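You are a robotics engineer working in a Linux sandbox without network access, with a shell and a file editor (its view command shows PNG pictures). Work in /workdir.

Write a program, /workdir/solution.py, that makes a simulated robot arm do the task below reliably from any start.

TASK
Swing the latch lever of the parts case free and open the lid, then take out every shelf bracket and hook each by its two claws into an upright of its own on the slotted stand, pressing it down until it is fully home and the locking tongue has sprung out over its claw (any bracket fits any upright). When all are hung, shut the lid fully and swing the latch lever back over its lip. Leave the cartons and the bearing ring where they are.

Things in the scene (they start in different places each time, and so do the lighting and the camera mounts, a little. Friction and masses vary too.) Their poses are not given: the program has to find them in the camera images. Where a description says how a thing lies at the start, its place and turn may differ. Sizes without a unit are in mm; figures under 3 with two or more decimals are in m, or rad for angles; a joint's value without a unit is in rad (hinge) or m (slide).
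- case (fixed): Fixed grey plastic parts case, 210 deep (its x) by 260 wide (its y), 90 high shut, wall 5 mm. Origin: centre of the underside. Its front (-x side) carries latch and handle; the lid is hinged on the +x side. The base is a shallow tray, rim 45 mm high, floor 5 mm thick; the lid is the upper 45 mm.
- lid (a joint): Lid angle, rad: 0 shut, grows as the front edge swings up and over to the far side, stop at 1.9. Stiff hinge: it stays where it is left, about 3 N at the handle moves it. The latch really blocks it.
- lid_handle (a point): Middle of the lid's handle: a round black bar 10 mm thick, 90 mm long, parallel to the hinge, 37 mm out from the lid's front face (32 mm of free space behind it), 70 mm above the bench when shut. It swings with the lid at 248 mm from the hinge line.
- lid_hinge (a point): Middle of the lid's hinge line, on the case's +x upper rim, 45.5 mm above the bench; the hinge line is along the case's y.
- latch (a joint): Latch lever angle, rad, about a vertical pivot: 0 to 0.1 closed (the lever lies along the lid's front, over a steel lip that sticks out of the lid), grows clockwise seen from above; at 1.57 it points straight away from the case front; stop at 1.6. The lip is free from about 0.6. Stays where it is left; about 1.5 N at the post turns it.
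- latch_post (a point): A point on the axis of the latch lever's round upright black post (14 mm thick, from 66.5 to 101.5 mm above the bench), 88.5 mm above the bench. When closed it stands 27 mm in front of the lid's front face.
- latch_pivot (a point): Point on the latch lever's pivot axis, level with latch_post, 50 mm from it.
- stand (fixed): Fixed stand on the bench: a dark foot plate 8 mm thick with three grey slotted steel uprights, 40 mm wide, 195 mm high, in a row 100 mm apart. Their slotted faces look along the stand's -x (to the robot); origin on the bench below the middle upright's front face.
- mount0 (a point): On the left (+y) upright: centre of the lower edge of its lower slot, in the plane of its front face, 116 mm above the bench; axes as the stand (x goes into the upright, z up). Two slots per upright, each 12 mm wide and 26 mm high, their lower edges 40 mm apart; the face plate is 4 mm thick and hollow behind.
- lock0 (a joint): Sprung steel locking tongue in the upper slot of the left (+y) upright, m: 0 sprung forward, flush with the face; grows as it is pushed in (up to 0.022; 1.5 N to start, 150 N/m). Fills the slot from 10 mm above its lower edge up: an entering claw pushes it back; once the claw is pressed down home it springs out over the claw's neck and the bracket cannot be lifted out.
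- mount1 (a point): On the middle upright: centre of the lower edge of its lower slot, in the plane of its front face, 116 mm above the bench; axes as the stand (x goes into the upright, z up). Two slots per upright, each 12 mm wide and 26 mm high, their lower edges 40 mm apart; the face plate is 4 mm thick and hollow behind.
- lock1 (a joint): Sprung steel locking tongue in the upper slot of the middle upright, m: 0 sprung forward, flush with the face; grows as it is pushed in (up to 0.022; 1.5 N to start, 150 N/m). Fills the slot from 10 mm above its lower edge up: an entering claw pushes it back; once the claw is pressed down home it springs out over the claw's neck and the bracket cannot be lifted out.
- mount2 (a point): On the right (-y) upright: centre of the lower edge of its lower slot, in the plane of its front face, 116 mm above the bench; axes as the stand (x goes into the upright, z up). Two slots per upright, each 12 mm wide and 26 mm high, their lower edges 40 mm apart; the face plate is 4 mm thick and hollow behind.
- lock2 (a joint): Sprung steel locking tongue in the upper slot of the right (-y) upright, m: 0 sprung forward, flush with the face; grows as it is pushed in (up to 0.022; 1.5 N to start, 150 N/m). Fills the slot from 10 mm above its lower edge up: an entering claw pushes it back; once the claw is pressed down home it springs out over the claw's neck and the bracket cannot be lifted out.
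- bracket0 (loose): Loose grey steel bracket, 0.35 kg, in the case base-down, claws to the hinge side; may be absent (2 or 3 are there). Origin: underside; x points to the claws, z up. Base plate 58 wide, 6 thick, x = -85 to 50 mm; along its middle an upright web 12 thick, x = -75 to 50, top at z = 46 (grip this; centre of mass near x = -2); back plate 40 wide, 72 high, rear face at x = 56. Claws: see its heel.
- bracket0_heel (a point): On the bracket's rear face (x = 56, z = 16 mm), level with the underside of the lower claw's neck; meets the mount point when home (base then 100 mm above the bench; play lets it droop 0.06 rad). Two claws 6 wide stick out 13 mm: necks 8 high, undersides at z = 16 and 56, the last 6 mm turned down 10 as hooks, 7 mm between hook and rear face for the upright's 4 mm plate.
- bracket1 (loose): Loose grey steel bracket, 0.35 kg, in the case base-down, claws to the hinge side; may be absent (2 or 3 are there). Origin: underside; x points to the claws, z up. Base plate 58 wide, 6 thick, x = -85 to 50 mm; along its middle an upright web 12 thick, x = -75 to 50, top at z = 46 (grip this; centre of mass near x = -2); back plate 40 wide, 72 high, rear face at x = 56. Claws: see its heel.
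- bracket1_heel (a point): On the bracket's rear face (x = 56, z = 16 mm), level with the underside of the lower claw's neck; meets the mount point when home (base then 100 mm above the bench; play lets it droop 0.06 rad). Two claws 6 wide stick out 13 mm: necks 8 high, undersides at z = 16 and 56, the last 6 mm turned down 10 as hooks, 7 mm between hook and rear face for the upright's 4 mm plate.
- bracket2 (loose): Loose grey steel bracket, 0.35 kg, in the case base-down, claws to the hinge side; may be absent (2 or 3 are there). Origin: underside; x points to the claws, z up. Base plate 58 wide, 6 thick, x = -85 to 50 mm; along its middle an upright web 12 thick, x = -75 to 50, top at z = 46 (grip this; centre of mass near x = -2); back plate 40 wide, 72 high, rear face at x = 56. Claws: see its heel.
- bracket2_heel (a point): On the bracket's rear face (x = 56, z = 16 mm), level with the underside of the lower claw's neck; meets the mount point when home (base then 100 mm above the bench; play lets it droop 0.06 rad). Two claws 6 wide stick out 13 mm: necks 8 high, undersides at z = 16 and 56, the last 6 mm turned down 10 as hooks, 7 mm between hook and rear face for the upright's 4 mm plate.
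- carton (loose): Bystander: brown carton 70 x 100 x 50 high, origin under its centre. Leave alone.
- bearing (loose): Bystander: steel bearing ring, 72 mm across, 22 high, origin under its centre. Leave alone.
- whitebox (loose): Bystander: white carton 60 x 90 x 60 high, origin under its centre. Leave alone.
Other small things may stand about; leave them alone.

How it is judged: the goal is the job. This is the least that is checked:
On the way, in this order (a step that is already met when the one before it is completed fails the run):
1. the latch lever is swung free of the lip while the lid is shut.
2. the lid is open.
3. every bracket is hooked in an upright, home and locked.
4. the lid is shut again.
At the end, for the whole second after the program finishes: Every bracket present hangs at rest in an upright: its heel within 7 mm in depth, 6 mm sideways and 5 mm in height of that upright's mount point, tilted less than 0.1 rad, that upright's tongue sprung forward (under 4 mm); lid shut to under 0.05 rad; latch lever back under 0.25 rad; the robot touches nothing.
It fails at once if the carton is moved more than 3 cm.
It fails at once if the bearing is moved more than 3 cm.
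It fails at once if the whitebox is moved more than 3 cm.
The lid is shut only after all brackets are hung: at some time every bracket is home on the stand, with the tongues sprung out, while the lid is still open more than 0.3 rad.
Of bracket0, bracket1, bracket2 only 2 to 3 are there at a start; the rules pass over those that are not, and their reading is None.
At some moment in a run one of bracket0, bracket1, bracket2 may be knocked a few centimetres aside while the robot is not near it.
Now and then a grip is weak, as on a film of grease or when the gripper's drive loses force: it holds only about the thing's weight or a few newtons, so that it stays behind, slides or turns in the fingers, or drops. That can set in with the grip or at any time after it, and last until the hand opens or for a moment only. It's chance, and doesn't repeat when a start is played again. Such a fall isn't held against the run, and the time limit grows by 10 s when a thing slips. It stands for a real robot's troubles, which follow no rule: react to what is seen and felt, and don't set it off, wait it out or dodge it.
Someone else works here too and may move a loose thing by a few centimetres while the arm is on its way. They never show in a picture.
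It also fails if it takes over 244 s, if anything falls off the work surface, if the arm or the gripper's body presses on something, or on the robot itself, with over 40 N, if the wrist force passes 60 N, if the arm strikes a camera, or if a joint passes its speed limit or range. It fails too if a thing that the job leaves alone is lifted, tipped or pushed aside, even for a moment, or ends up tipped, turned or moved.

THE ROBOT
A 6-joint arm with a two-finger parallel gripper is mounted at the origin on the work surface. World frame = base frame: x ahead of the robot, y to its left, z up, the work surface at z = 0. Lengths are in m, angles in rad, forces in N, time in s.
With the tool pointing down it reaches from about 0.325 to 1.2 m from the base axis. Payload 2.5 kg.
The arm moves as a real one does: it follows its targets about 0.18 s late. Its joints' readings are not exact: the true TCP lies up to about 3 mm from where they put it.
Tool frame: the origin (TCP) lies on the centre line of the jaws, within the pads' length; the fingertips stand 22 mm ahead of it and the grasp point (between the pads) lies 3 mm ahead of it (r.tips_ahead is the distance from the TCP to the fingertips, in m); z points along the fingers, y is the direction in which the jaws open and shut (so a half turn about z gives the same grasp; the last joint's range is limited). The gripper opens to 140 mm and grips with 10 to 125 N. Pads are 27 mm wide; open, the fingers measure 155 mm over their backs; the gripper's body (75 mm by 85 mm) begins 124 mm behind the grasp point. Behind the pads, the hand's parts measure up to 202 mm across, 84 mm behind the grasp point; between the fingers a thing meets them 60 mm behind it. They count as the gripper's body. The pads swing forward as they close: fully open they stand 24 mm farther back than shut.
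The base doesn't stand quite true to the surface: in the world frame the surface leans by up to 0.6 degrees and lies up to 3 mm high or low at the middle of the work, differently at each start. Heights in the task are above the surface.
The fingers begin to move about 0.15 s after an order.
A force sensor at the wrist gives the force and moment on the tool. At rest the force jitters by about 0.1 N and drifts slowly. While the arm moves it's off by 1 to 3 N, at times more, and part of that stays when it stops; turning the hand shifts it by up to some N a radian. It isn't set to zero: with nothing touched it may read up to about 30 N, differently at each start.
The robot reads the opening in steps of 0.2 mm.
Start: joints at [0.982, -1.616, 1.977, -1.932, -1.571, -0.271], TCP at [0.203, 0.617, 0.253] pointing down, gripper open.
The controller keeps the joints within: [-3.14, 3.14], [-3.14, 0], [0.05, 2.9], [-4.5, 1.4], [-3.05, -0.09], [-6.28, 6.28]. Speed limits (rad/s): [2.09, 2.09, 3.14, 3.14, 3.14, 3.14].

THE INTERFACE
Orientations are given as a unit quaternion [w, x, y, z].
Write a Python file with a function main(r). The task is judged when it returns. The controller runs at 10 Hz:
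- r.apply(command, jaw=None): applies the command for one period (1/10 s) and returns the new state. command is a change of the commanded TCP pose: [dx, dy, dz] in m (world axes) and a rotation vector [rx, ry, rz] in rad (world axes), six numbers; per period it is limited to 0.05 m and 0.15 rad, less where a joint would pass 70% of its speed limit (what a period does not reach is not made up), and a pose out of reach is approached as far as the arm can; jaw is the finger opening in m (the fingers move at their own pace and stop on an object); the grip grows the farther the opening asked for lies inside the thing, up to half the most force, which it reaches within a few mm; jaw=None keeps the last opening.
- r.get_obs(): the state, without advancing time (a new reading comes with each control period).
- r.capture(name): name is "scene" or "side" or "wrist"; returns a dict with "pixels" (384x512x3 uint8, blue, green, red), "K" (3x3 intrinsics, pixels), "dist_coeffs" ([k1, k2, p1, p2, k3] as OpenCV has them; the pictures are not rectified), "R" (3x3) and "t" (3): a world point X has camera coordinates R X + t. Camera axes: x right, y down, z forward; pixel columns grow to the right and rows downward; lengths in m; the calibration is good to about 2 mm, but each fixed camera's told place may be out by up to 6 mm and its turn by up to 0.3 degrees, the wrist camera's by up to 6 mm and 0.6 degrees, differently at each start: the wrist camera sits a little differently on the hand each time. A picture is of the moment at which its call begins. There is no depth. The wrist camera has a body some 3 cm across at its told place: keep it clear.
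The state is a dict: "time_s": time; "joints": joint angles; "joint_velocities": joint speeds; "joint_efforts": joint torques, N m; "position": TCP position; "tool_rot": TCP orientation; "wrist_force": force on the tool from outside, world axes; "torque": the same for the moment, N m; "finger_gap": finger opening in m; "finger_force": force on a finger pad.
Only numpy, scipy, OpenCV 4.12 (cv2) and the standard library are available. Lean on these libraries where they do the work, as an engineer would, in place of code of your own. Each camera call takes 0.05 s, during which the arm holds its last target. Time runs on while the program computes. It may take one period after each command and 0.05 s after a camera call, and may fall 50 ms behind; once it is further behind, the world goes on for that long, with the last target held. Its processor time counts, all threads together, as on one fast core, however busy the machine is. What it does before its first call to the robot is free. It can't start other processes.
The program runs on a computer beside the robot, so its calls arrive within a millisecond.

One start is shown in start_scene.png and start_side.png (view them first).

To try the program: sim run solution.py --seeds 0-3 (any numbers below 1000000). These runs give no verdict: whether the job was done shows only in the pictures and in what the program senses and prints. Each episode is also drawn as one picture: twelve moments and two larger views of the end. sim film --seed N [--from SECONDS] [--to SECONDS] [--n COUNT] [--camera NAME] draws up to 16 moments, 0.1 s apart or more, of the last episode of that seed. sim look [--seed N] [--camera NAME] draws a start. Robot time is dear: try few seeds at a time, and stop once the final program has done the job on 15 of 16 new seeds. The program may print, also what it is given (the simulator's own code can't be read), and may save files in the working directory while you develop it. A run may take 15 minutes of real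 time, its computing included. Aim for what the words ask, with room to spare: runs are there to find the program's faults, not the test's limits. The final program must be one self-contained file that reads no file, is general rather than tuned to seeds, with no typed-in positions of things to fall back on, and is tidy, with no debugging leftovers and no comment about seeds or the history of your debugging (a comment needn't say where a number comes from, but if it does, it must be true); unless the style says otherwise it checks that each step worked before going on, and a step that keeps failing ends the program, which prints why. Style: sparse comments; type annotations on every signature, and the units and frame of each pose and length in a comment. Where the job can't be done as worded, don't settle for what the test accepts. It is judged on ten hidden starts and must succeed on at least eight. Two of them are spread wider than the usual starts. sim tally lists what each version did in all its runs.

View /workdir/start_scene.png

View /workdir/start_side.png

```bash
cd /workdir; ls -la; sim --help; sim run --help; sim look --help; sim film --help; nproc; python3 -V
```

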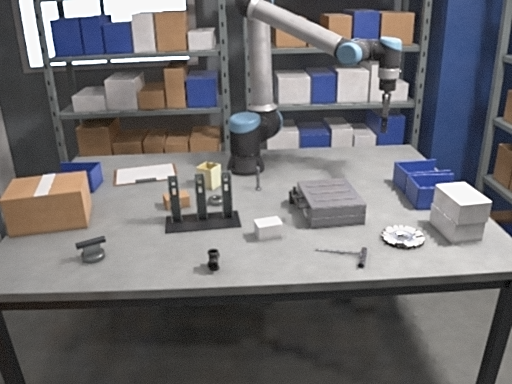

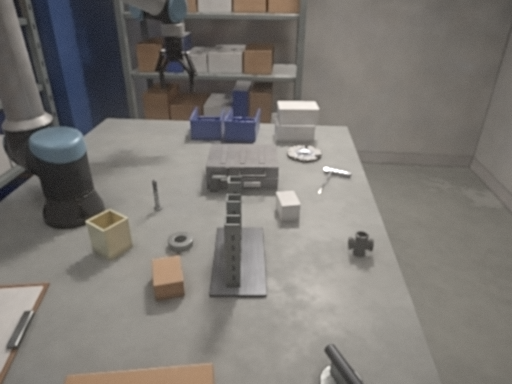

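```text
total 520
drwxr-xr-x  3 agent agent   4096 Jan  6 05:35 .
drwxr-xr-x 23 root  root    4096 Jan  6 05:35 ..
drwxr-xr-x  2 agent agent   4096 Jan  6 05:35 pics
-rw-r--r--  1 agent agent 285363 Jan  1  1970 start_scene.png
-rw-r--r--  1 agent agent 232224 Jan  1  1970 start_side.png
usage: sim [-h] {run,look,film,tally} ...

positional arguments:
  {run,look,film,tally}

options:
  -h, --help            show this help message and exit
usage: sim run [-h] [--seeds SEEDS] [--film] program

positional arguments:
  program

options:
  -h, --help     show this help message and exit
  --seeds SEEDS
  --film
usage: sim look [-h] [--seed SEED] [--camera CAMERA]

options:
  -h, --help       show this help message and exit
  --seed SEED
  --camera CAMERA
usage: sim film [-h] [--seed SEED] [--from START] [--to STOP] [--n N]
                [--camera CAMERA]

options:
  -h, --help       show this help message and exit
  --seed SEED
  --from START
  --to STOP
  --n N
  --camera CAMERA
4
Python 3.13.15
```

```bash
cd /workdir; for s in 0 1 2 3 4 5 6 7; do sim look --seed $s; done; sim look --seed 0 --camera wrist; ls pics; sim tally; python3 -c "import cv2,scipy,numpy;print(cv2.__version__,scipy.__version__,numpy.__version__)"; python3 -c "import matplotlib"
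```

```text
picture: /workdir/pics/look_1.png
picture: /workdir/pics/look_2.png
picture: /workdir/pics/look_3.png
picture: /workdir/pics/look_4.png
picture: /workdir/pics/look_5.png
picture: /workdir/pics/look_6.png
picture: /workdir/pics/look_7.png
picture: /workdir/pics/look_8.png
picture: /workdir/pics/look_9.png
look_1.png
look_2.png
look_3.png
look_4.png
look_5.png
look_6.png
look_7.png
look_8.png
look_9.png
no runs yet
4.12.0 1.16.1 2.3.5
Traceback (most recent call last):
  File "<string>", line 1, in <module>
    import matplotlib
ModuleNotFoundError: No module named 'matplotlib'
```

```bash
cd /workdir; python3 -c "
import cv2,numpy as np
im=[cv2.imread(f'pics/look_{i}.png') for i in range(1,10)]
print([i.shape for i in im])
cv2.imwrite('m.png',np.vstack([np.hstack(im[i:i+3]) for i in (0,3,6)]))"
```

View /workdir/m.png

```text
[(384, 512, 3), (384, 512, 3), (384, 512, 3), (384, 512, 3), (384, 512, 3), (384, 512, 3), (384, 512, 3), (384, 512, 3), (384, 512, 3)]
```

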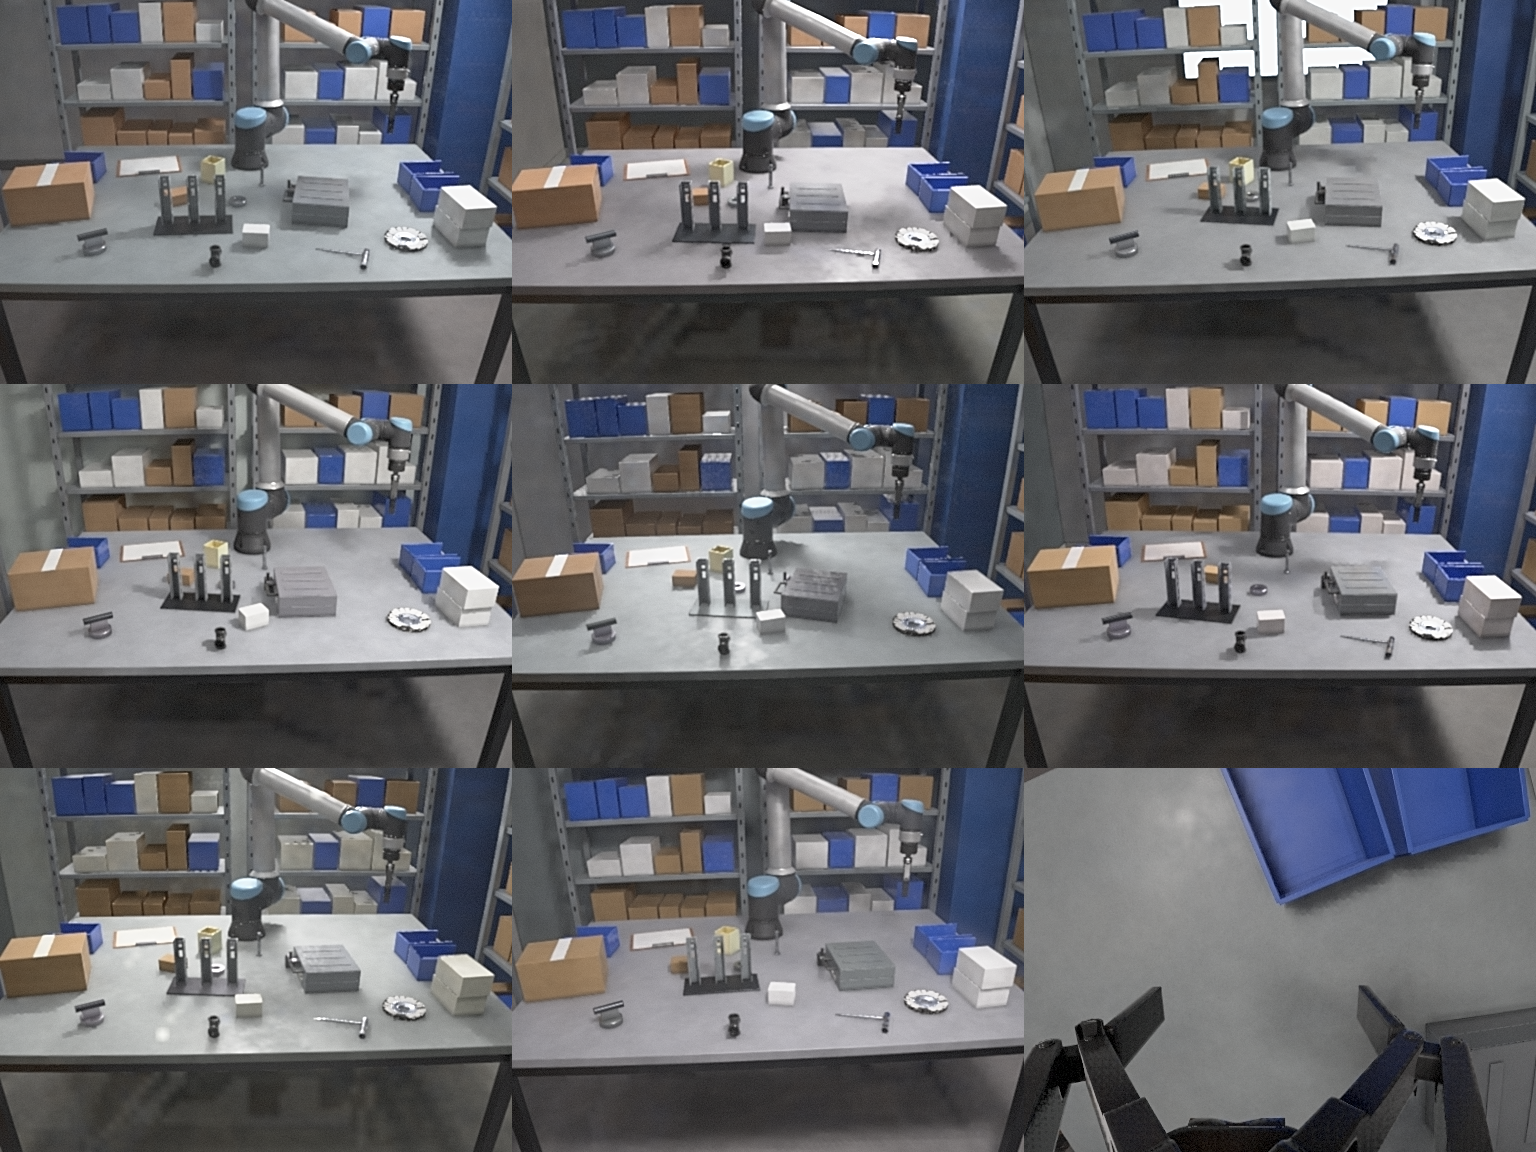

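```bash
cd /workdir; mkdir -p dev data; cat > dev/e0.py <<'E'
import numpy as np, pickle
def main(r):
    np.set_printoptions(precision=4,suppress=True)
    o=r.get_obs(); print(o, r.tips_ahead, [a for a in dir(r) if not a.startswith('_')])
    d={}
    for n in ('scene','side','wrist'):
        c=r.capture(n); d[n]=c
        print(n,c['K'],c['dist_coeffs'],c['R'],-np.array(c['R']).T@c['t'])
    pickle.dump((o,d),open('/workdir/data/e0.pkl','wb'))
E
sim run dev/e0.py --seeds 0; ls data pics
```

```text
seed 0: ran (1.45 s)
  peaks (forces smoothed over 0.04 s; joint_speed as a share of its limit): {'wrist_N': 0.03, 'joint_speed': 0.0}
  printed:
    {'time_s': 0.0, 'joints': array([ 0.982 , -1.6163,  1.9774, -1.9319, -1.5708, -0.271 ]), 'joint_velocities': array([ 0.0006, -0.0003, -0.001 , -0.0007, -0.0008,  0.0001]), 'joint_efforts': array([  0.0346, -40.9184, -44.5577,  -4.279 ,  -0.0074,   0.0104]), 'position': array([0.2031, 0.6175, 0.2532]), 'tool_rot': array([ 0.    ,  0.8101,  0.5863, -0.    ]), 'wrist_force': array([  3.5938,   6.9759, -11.6889]), 'torque': array([ 0.1735, -0.2169, -0.0755]), 'finger_force': 0.0, 'finger_gap': 0.139978} 0.022 ['PlanningError', 'apply', 'capture', 'get_obs', 'tips_ahead']
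    scene [[468.3545   0.     252.0382]
     [  0.     468.3545 191.9806]
     [  0.       0.       1.    ]] [-0.1016  0.      0.      0.      0.    ] [[ 0.0256  0.9996  0.0122]
     [ 0.416   0.0005 -0.9093]
     [-0.909   0.0283 -0.4159]] [ 2.1793 -0.0478  0.859 ]
    side [[386.8084   0.     252.294 ]
     [  0.     386.8084 191.4859]
     [  0.       0.       1.    ]] [-0.0368  0.      0.      0.      0.    ] [[ 0.9948  0.1016  0.0091]
     [ 0.055  -0.4591 -0.8867]
     [-0.086   0.8826 -0.4623]] [ 0.6751 -1.0188  0.6485]
    wrist [[294.6367   0.     256.5355]
     [  0.     294.6367 187.7969]
     [  0.       0.       1.    ]] [-0.0467  0.      0.      0.      0.    ] [[ 0.9502 -0.3117 -0.0013]
     [-0.3024 -0.9225  0.2398]
     [-0.0759 -0.2274 -0.9708]] [0.2427 0.6882 0.4557]
1 run
data:
e0.pkl

pics:
look_1.png
look_2.png
look_3.png
look_4.png
look_5.png
look_6.png
look_7.png
look_8.png
look_9.png
```

```bash
cd /workdir; cat > dev/a0.py <<'E'
import numpy as np,pickle,cv2
from scipy.spatial.transform import Rotation as Rot
np.set_printoptions(precision=4,suppress=True)
o,d=pickle.load(open('data/e0.pkl','rb'))
Rt=Rot.from_quat(o['tool_rot'],scalar_first=True).as_matrix();print(Rt)
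c=d['wrist'];C=-c['R'].T@c['t'];print(Rt.T@(C-o['position']));print(Rt.T@c['R'].T)
def bp(c,uv,z):
    n=cv2.undistortPoints(np.array([[uv]],float),c['K'],c['dist_coeffs'])[0,0]
    v=c['R'].T@np.r_[n,1];C=-c['R'].T@c['t'];return C+v*(z-C[2])/v[2]
c=d['scene']
for n,uv,z in [('case',(322,187),.09),('stand',(193,225),0),('wb',(255,238),.03),('bear',(238,202),.01),('cart',(178,195),.03),('yel',(212,178),0),('bolt',(262,186),0),('bin',(420,200),0)]:print(n,bp(c,uv,z))
cv2.imwrite('m.png',np.hstack([cv2.resize(d['scene']['pixels'][140:270,130:380],None,fx=4,fy=4,interpolation=cv2.INTER_CUBIC),cv2.resize(d['side']['pixels'][130:260,170:320],None,fx=4,fy=4,interpolation=cv2.INTER_CUBIC)]))
E
python3 dev/a0.py
```

View /workdir/m.png

```text
[[ 0.3125  0.9499 -0.    ]
 [ 0.9499 -0.3125 -0.    ]
 [-0.     -0.     -1.    ]]
[ 0.0796  0.0155 -0.2025]
[[ 0.0008 -0.9708 -0.2397]
 [ 1.      0.001  -0.0011]
 [ 0.0013 -0.2397  0.9708]]
case [0.4493 0.2907 0.09  ]
stand [ 0.6048 -0.2224 -0.    ]
wb [0.7551 0.0092 0.03  ]
bear [ 0.4238 -0.051   0.01  ]
cart [ 0.3979 -0.3023  0.03  ]
yel [ 0.1436 -0.1739  0.    ]
bolt [0.2363 0.0577 0.    ]
bin [0.3847 0.7399 0.    ]
```

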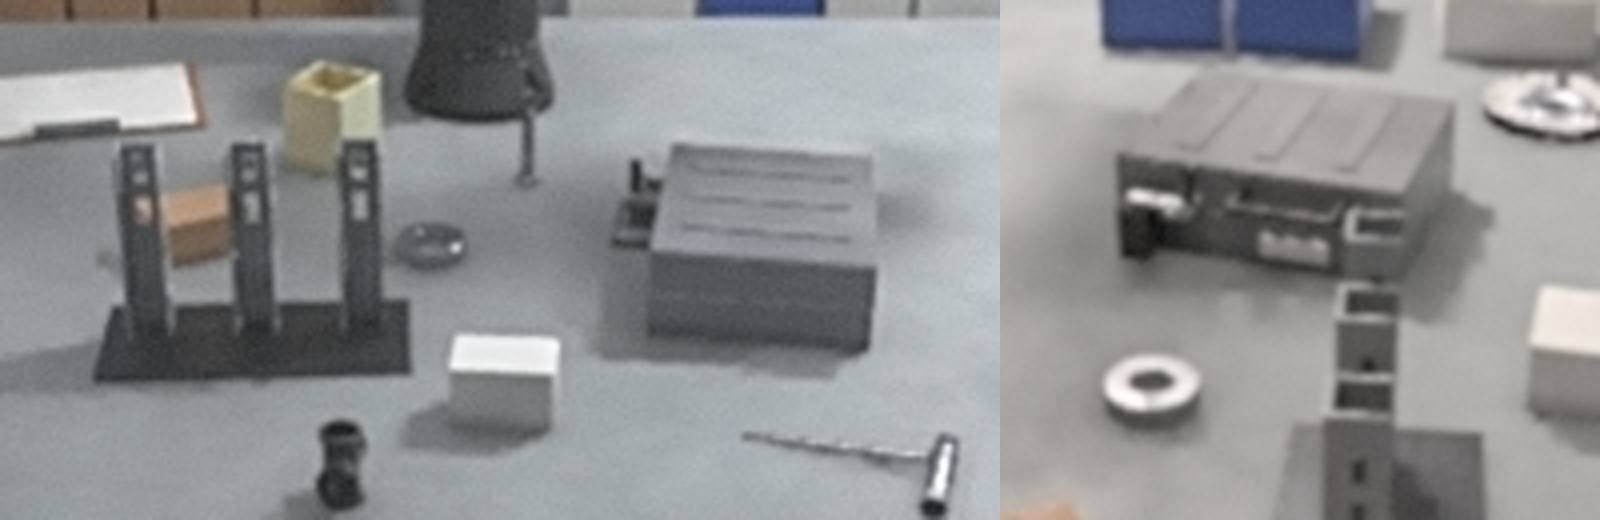

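```bash
cd /workdir; cat > dev/e1.py <<'E'
import numpy as np, pickle
from scipy.spatial.transform import Rotation as Rot
def down(yaw,tilt=0):
    return Rot.from_euler('z',yaw)*Rot.from_euler('y',-tilt)*Rot.from_euler('x',np.pi)
def main(r):
    np.set_printoptions(precision=4,suppress=True)
    o=r.get_obs(); S=dict(p=o['position'].copy(),R=Rot.from_quat(o['tool_rot'],scalar_first=True)); log=[];shots=[]
    def go(p,R,jaw=None):
        p=np.array(p);d=p-S['p'];w=(R*S['R'].inv()).as_rotvec()
        n=int(max(np.linalg.norm(d)/.02,np.linalg.norm(w)/.07,5))+1
        u=np.linspace(0,1,n+1);s=np.diff(3*u**2-2*u**3)
        for k in s: log.append(r.apply(np.r_[d*k,w*k],jaw))
        for k in range(5):
            o=r.apply(np.zeros(6));log.append(o);print(np.round(np.linalg.norm(o['position']-p)*1e3,2),end=' ')
        S['p']=p;S['R']=R
        print(o['time_s'],o['position']-p,o['wrist_force'],o['joints'],o['finger_gap'])
        shots.append((o,r.capture('wrist')))
    h=np.pi/2
    go([.47,.25,.35],down(h))
    go([.45,.14,.17],down(h))
    go([.38,.10,.135],down(h),.1)
    go([.42,.08,.10],down(h,.7),.14)
    go([.42,.12,.15],down(2*h),.06)
    go([.42,.12,.15],down(h),.03)
    go([.55,-.1,.4],down(0),.14)
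    go([.53,-.22,.25],down(0),.14)
    go([.50,-.22,.16],down(0),.012)
    go([.46,-.22,.18],down(0,.8),.14)
    go([.58,-.22,.25],down(h),.14)
    go([.55,-.05,.25],down(h),0)
    for k in range(8): o=r.apply(np.zeros(6));log.append(o)
    shots.append((o,r.capture('wrist')))
    pickle.dump((log,shots),open('/workdir/data/e1.pkl','wb'))
E
sim run dev/e1.py --seeds 0; python3 -c "
import cv2,numpy as np,pickle
l,s=pickle.load(open('data/e1.pkl','rb'))
im=[c['pixels'] for o,c in s]
cv2.imwrite('m.png',np.vstack([np.hstack(im[i:i+3]) for i in (0,3,6,9)]))"
```

View /workdir/m.png

```text
seed 0: ran (27.25 s)
  peaks (forces smoothed over 0.04 s; joint_speed as a share of its limit): {'wrist_N': 1.34, 'joint_speed': 0.4}
  printed:
    3.51 1.11 0.34 0.11 0.03 2.9 [-0.  0.  0.] [  2.8105   7.0735 -11.8082] [ 0.1559 -1.8732  2.0098 -1.7074 -1.5708 -1.4148] 0.139978
    6.76 2.09 0.64 0.2 0.07 4.55 [0.     0.     0.0001] [  2.8015   7.1952 -11.7526] [-0.0765 -1.8915  2.353  -2.0323 -1.5708 -1.6472] 0.139978
    7.95 2.59 0.81 0.25 0.08 5.7 [0.0001 0.     0.    ] [  2.7282   7.1137 -11.6729] [-0.2013 -2.0441  2.5034 -2.0301 -1.5708 -1.772 ] 0.100061
    1.83 0.56 0.17 0.03 0.02 7.35 [ 0. -0.  0.] [ 2.7865  6.7935 -9.8433] [-0.7219 -1.8038  2.4864 -1.7457 -1.0663 -2.4262] 0.139978
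    0.44 0.13 0.03 0.02 0.02 10.4 [0. 0. 0.] [  0.4942   4.1239 -11.7351] [-0.1314 -1.9494  2.4264 -2.0477 -1.5708 -3.2729] 0.059965
    0.02 0.01 0.02 0.02 0.01 13.25 [-0.  0.  0.] [  2.8362   6.994  -11.6267] [-0.1314 -1.9495  2.4265 -2.0478 -1.5708 -1.7023] 0.030071999999999998
    2.84 0.87 0.26 0.09 0.03 16.1 [-0.  0. -0.] [  5.7456   5.0174 -11.6528] [-0.4963 -1.8327  1.8935 -1.6316 -1.5708 -0.4965] 0.139978
    7.37 2.31 0.69 0.22 0.07 17.65 [0.     0.0001 0.    ] [  5.6273   4.7475 -11.8532] [-0.7014 -1.7506  2.1003 -1.9205 -1.5708 -0.7014] 0.139978
    8.38 2.57 0.76 0.24 0.08 18.8 [0.     0.     0.0001] [  5.6654   4.9705 -11.7022] [-0.7386 -1.7267  2.2555 -2.0996 -1.5708 -0.7386] 0.011992999999999998
    1.33 0.47 0.16 0.04 0.02 20.55 [-0.  0. -0.] [ 5.1694  4.8028 -9.822 ] [-1.3893 -2.1922  2.7158 -2.2781 -0.7878 -1.3132] 0.139978
    0.93 0.25 0.08 0.02 0.03 23.6 [-0.  0. -0.] [  2.7399   7.2826 -11.6407] [-0.6469 -1.6662  2.0293 -1.9339 -1.5707 -2.2176] 0.139978
    7.96 2.54 0.77 0.22 0.05 25.05 [ 0.     -0.0001  0.    ] [  2.8327   7.0503 -11.6702] [-0.4113 -1.7912  2.1318 -1.9114 -1.5708 -1.9821] 0.0
seed 0 drawn, picture: /workdir/pics/film_2_0.png
1 run
```

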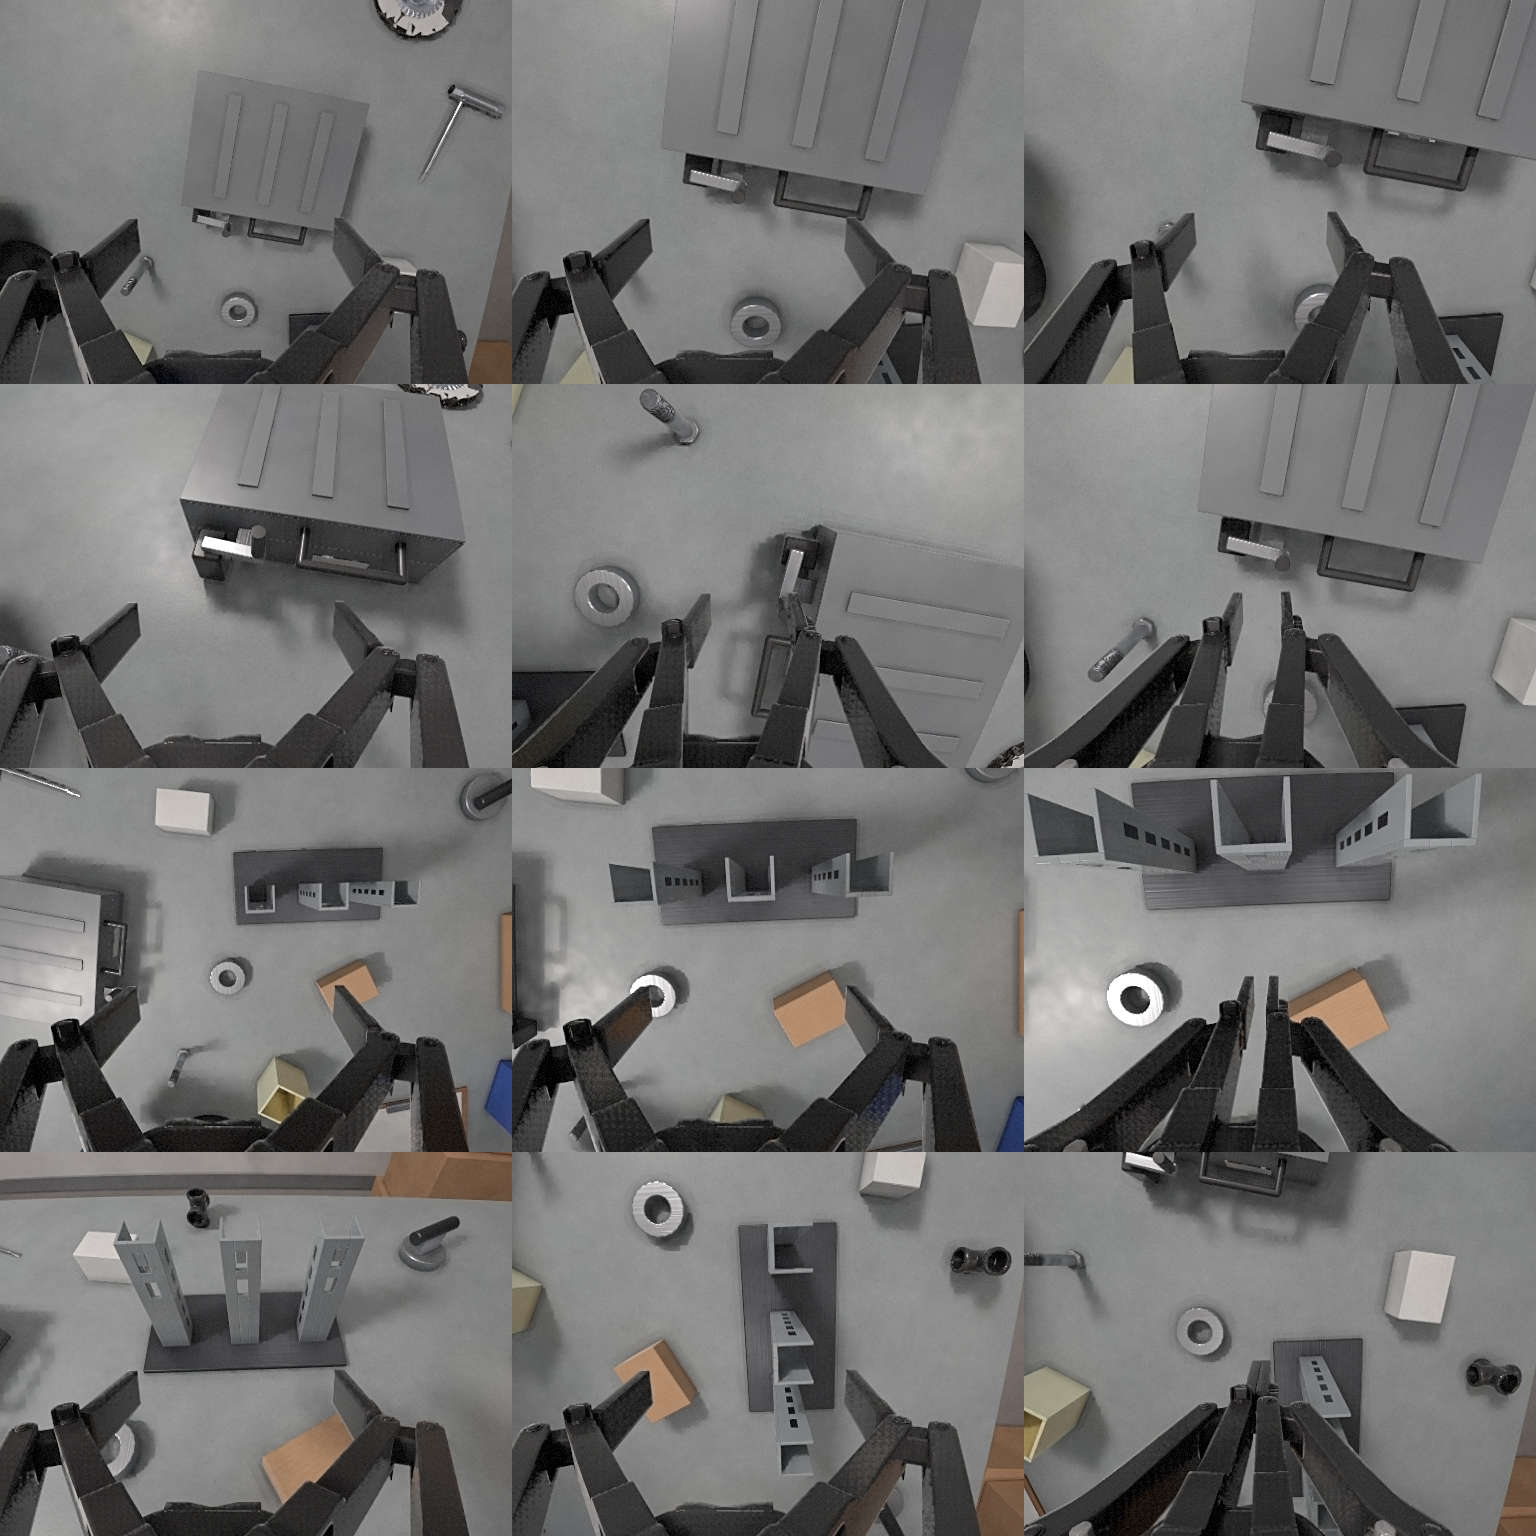

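```bash
cd /workdir; python3 -c "
import cv2,numpy as np,pickle
l,s=pickle.load(open('data/e1.pkl','rb'))
im=[c['pixels'] for o,c in s]
def z(i,x,y,w=200,h=130):return cv2.resize((255*(im[i][y:y+h,x:x+w]/200.).clip(0,1)**.75).astype(np.uint8),None,fx=4,fy=4,interpolation=cv2.INTER_CUBIC)
cv2.imwrite('m.png',np.vstack([np.hstack([z(2,210,80),z(3,170,90)]),np.hstack([z(4,200,120),z(9,100,55)]),np.hstack([z(8,130,190),z(8,160,0)])]))"
```

View /workdir/m.png

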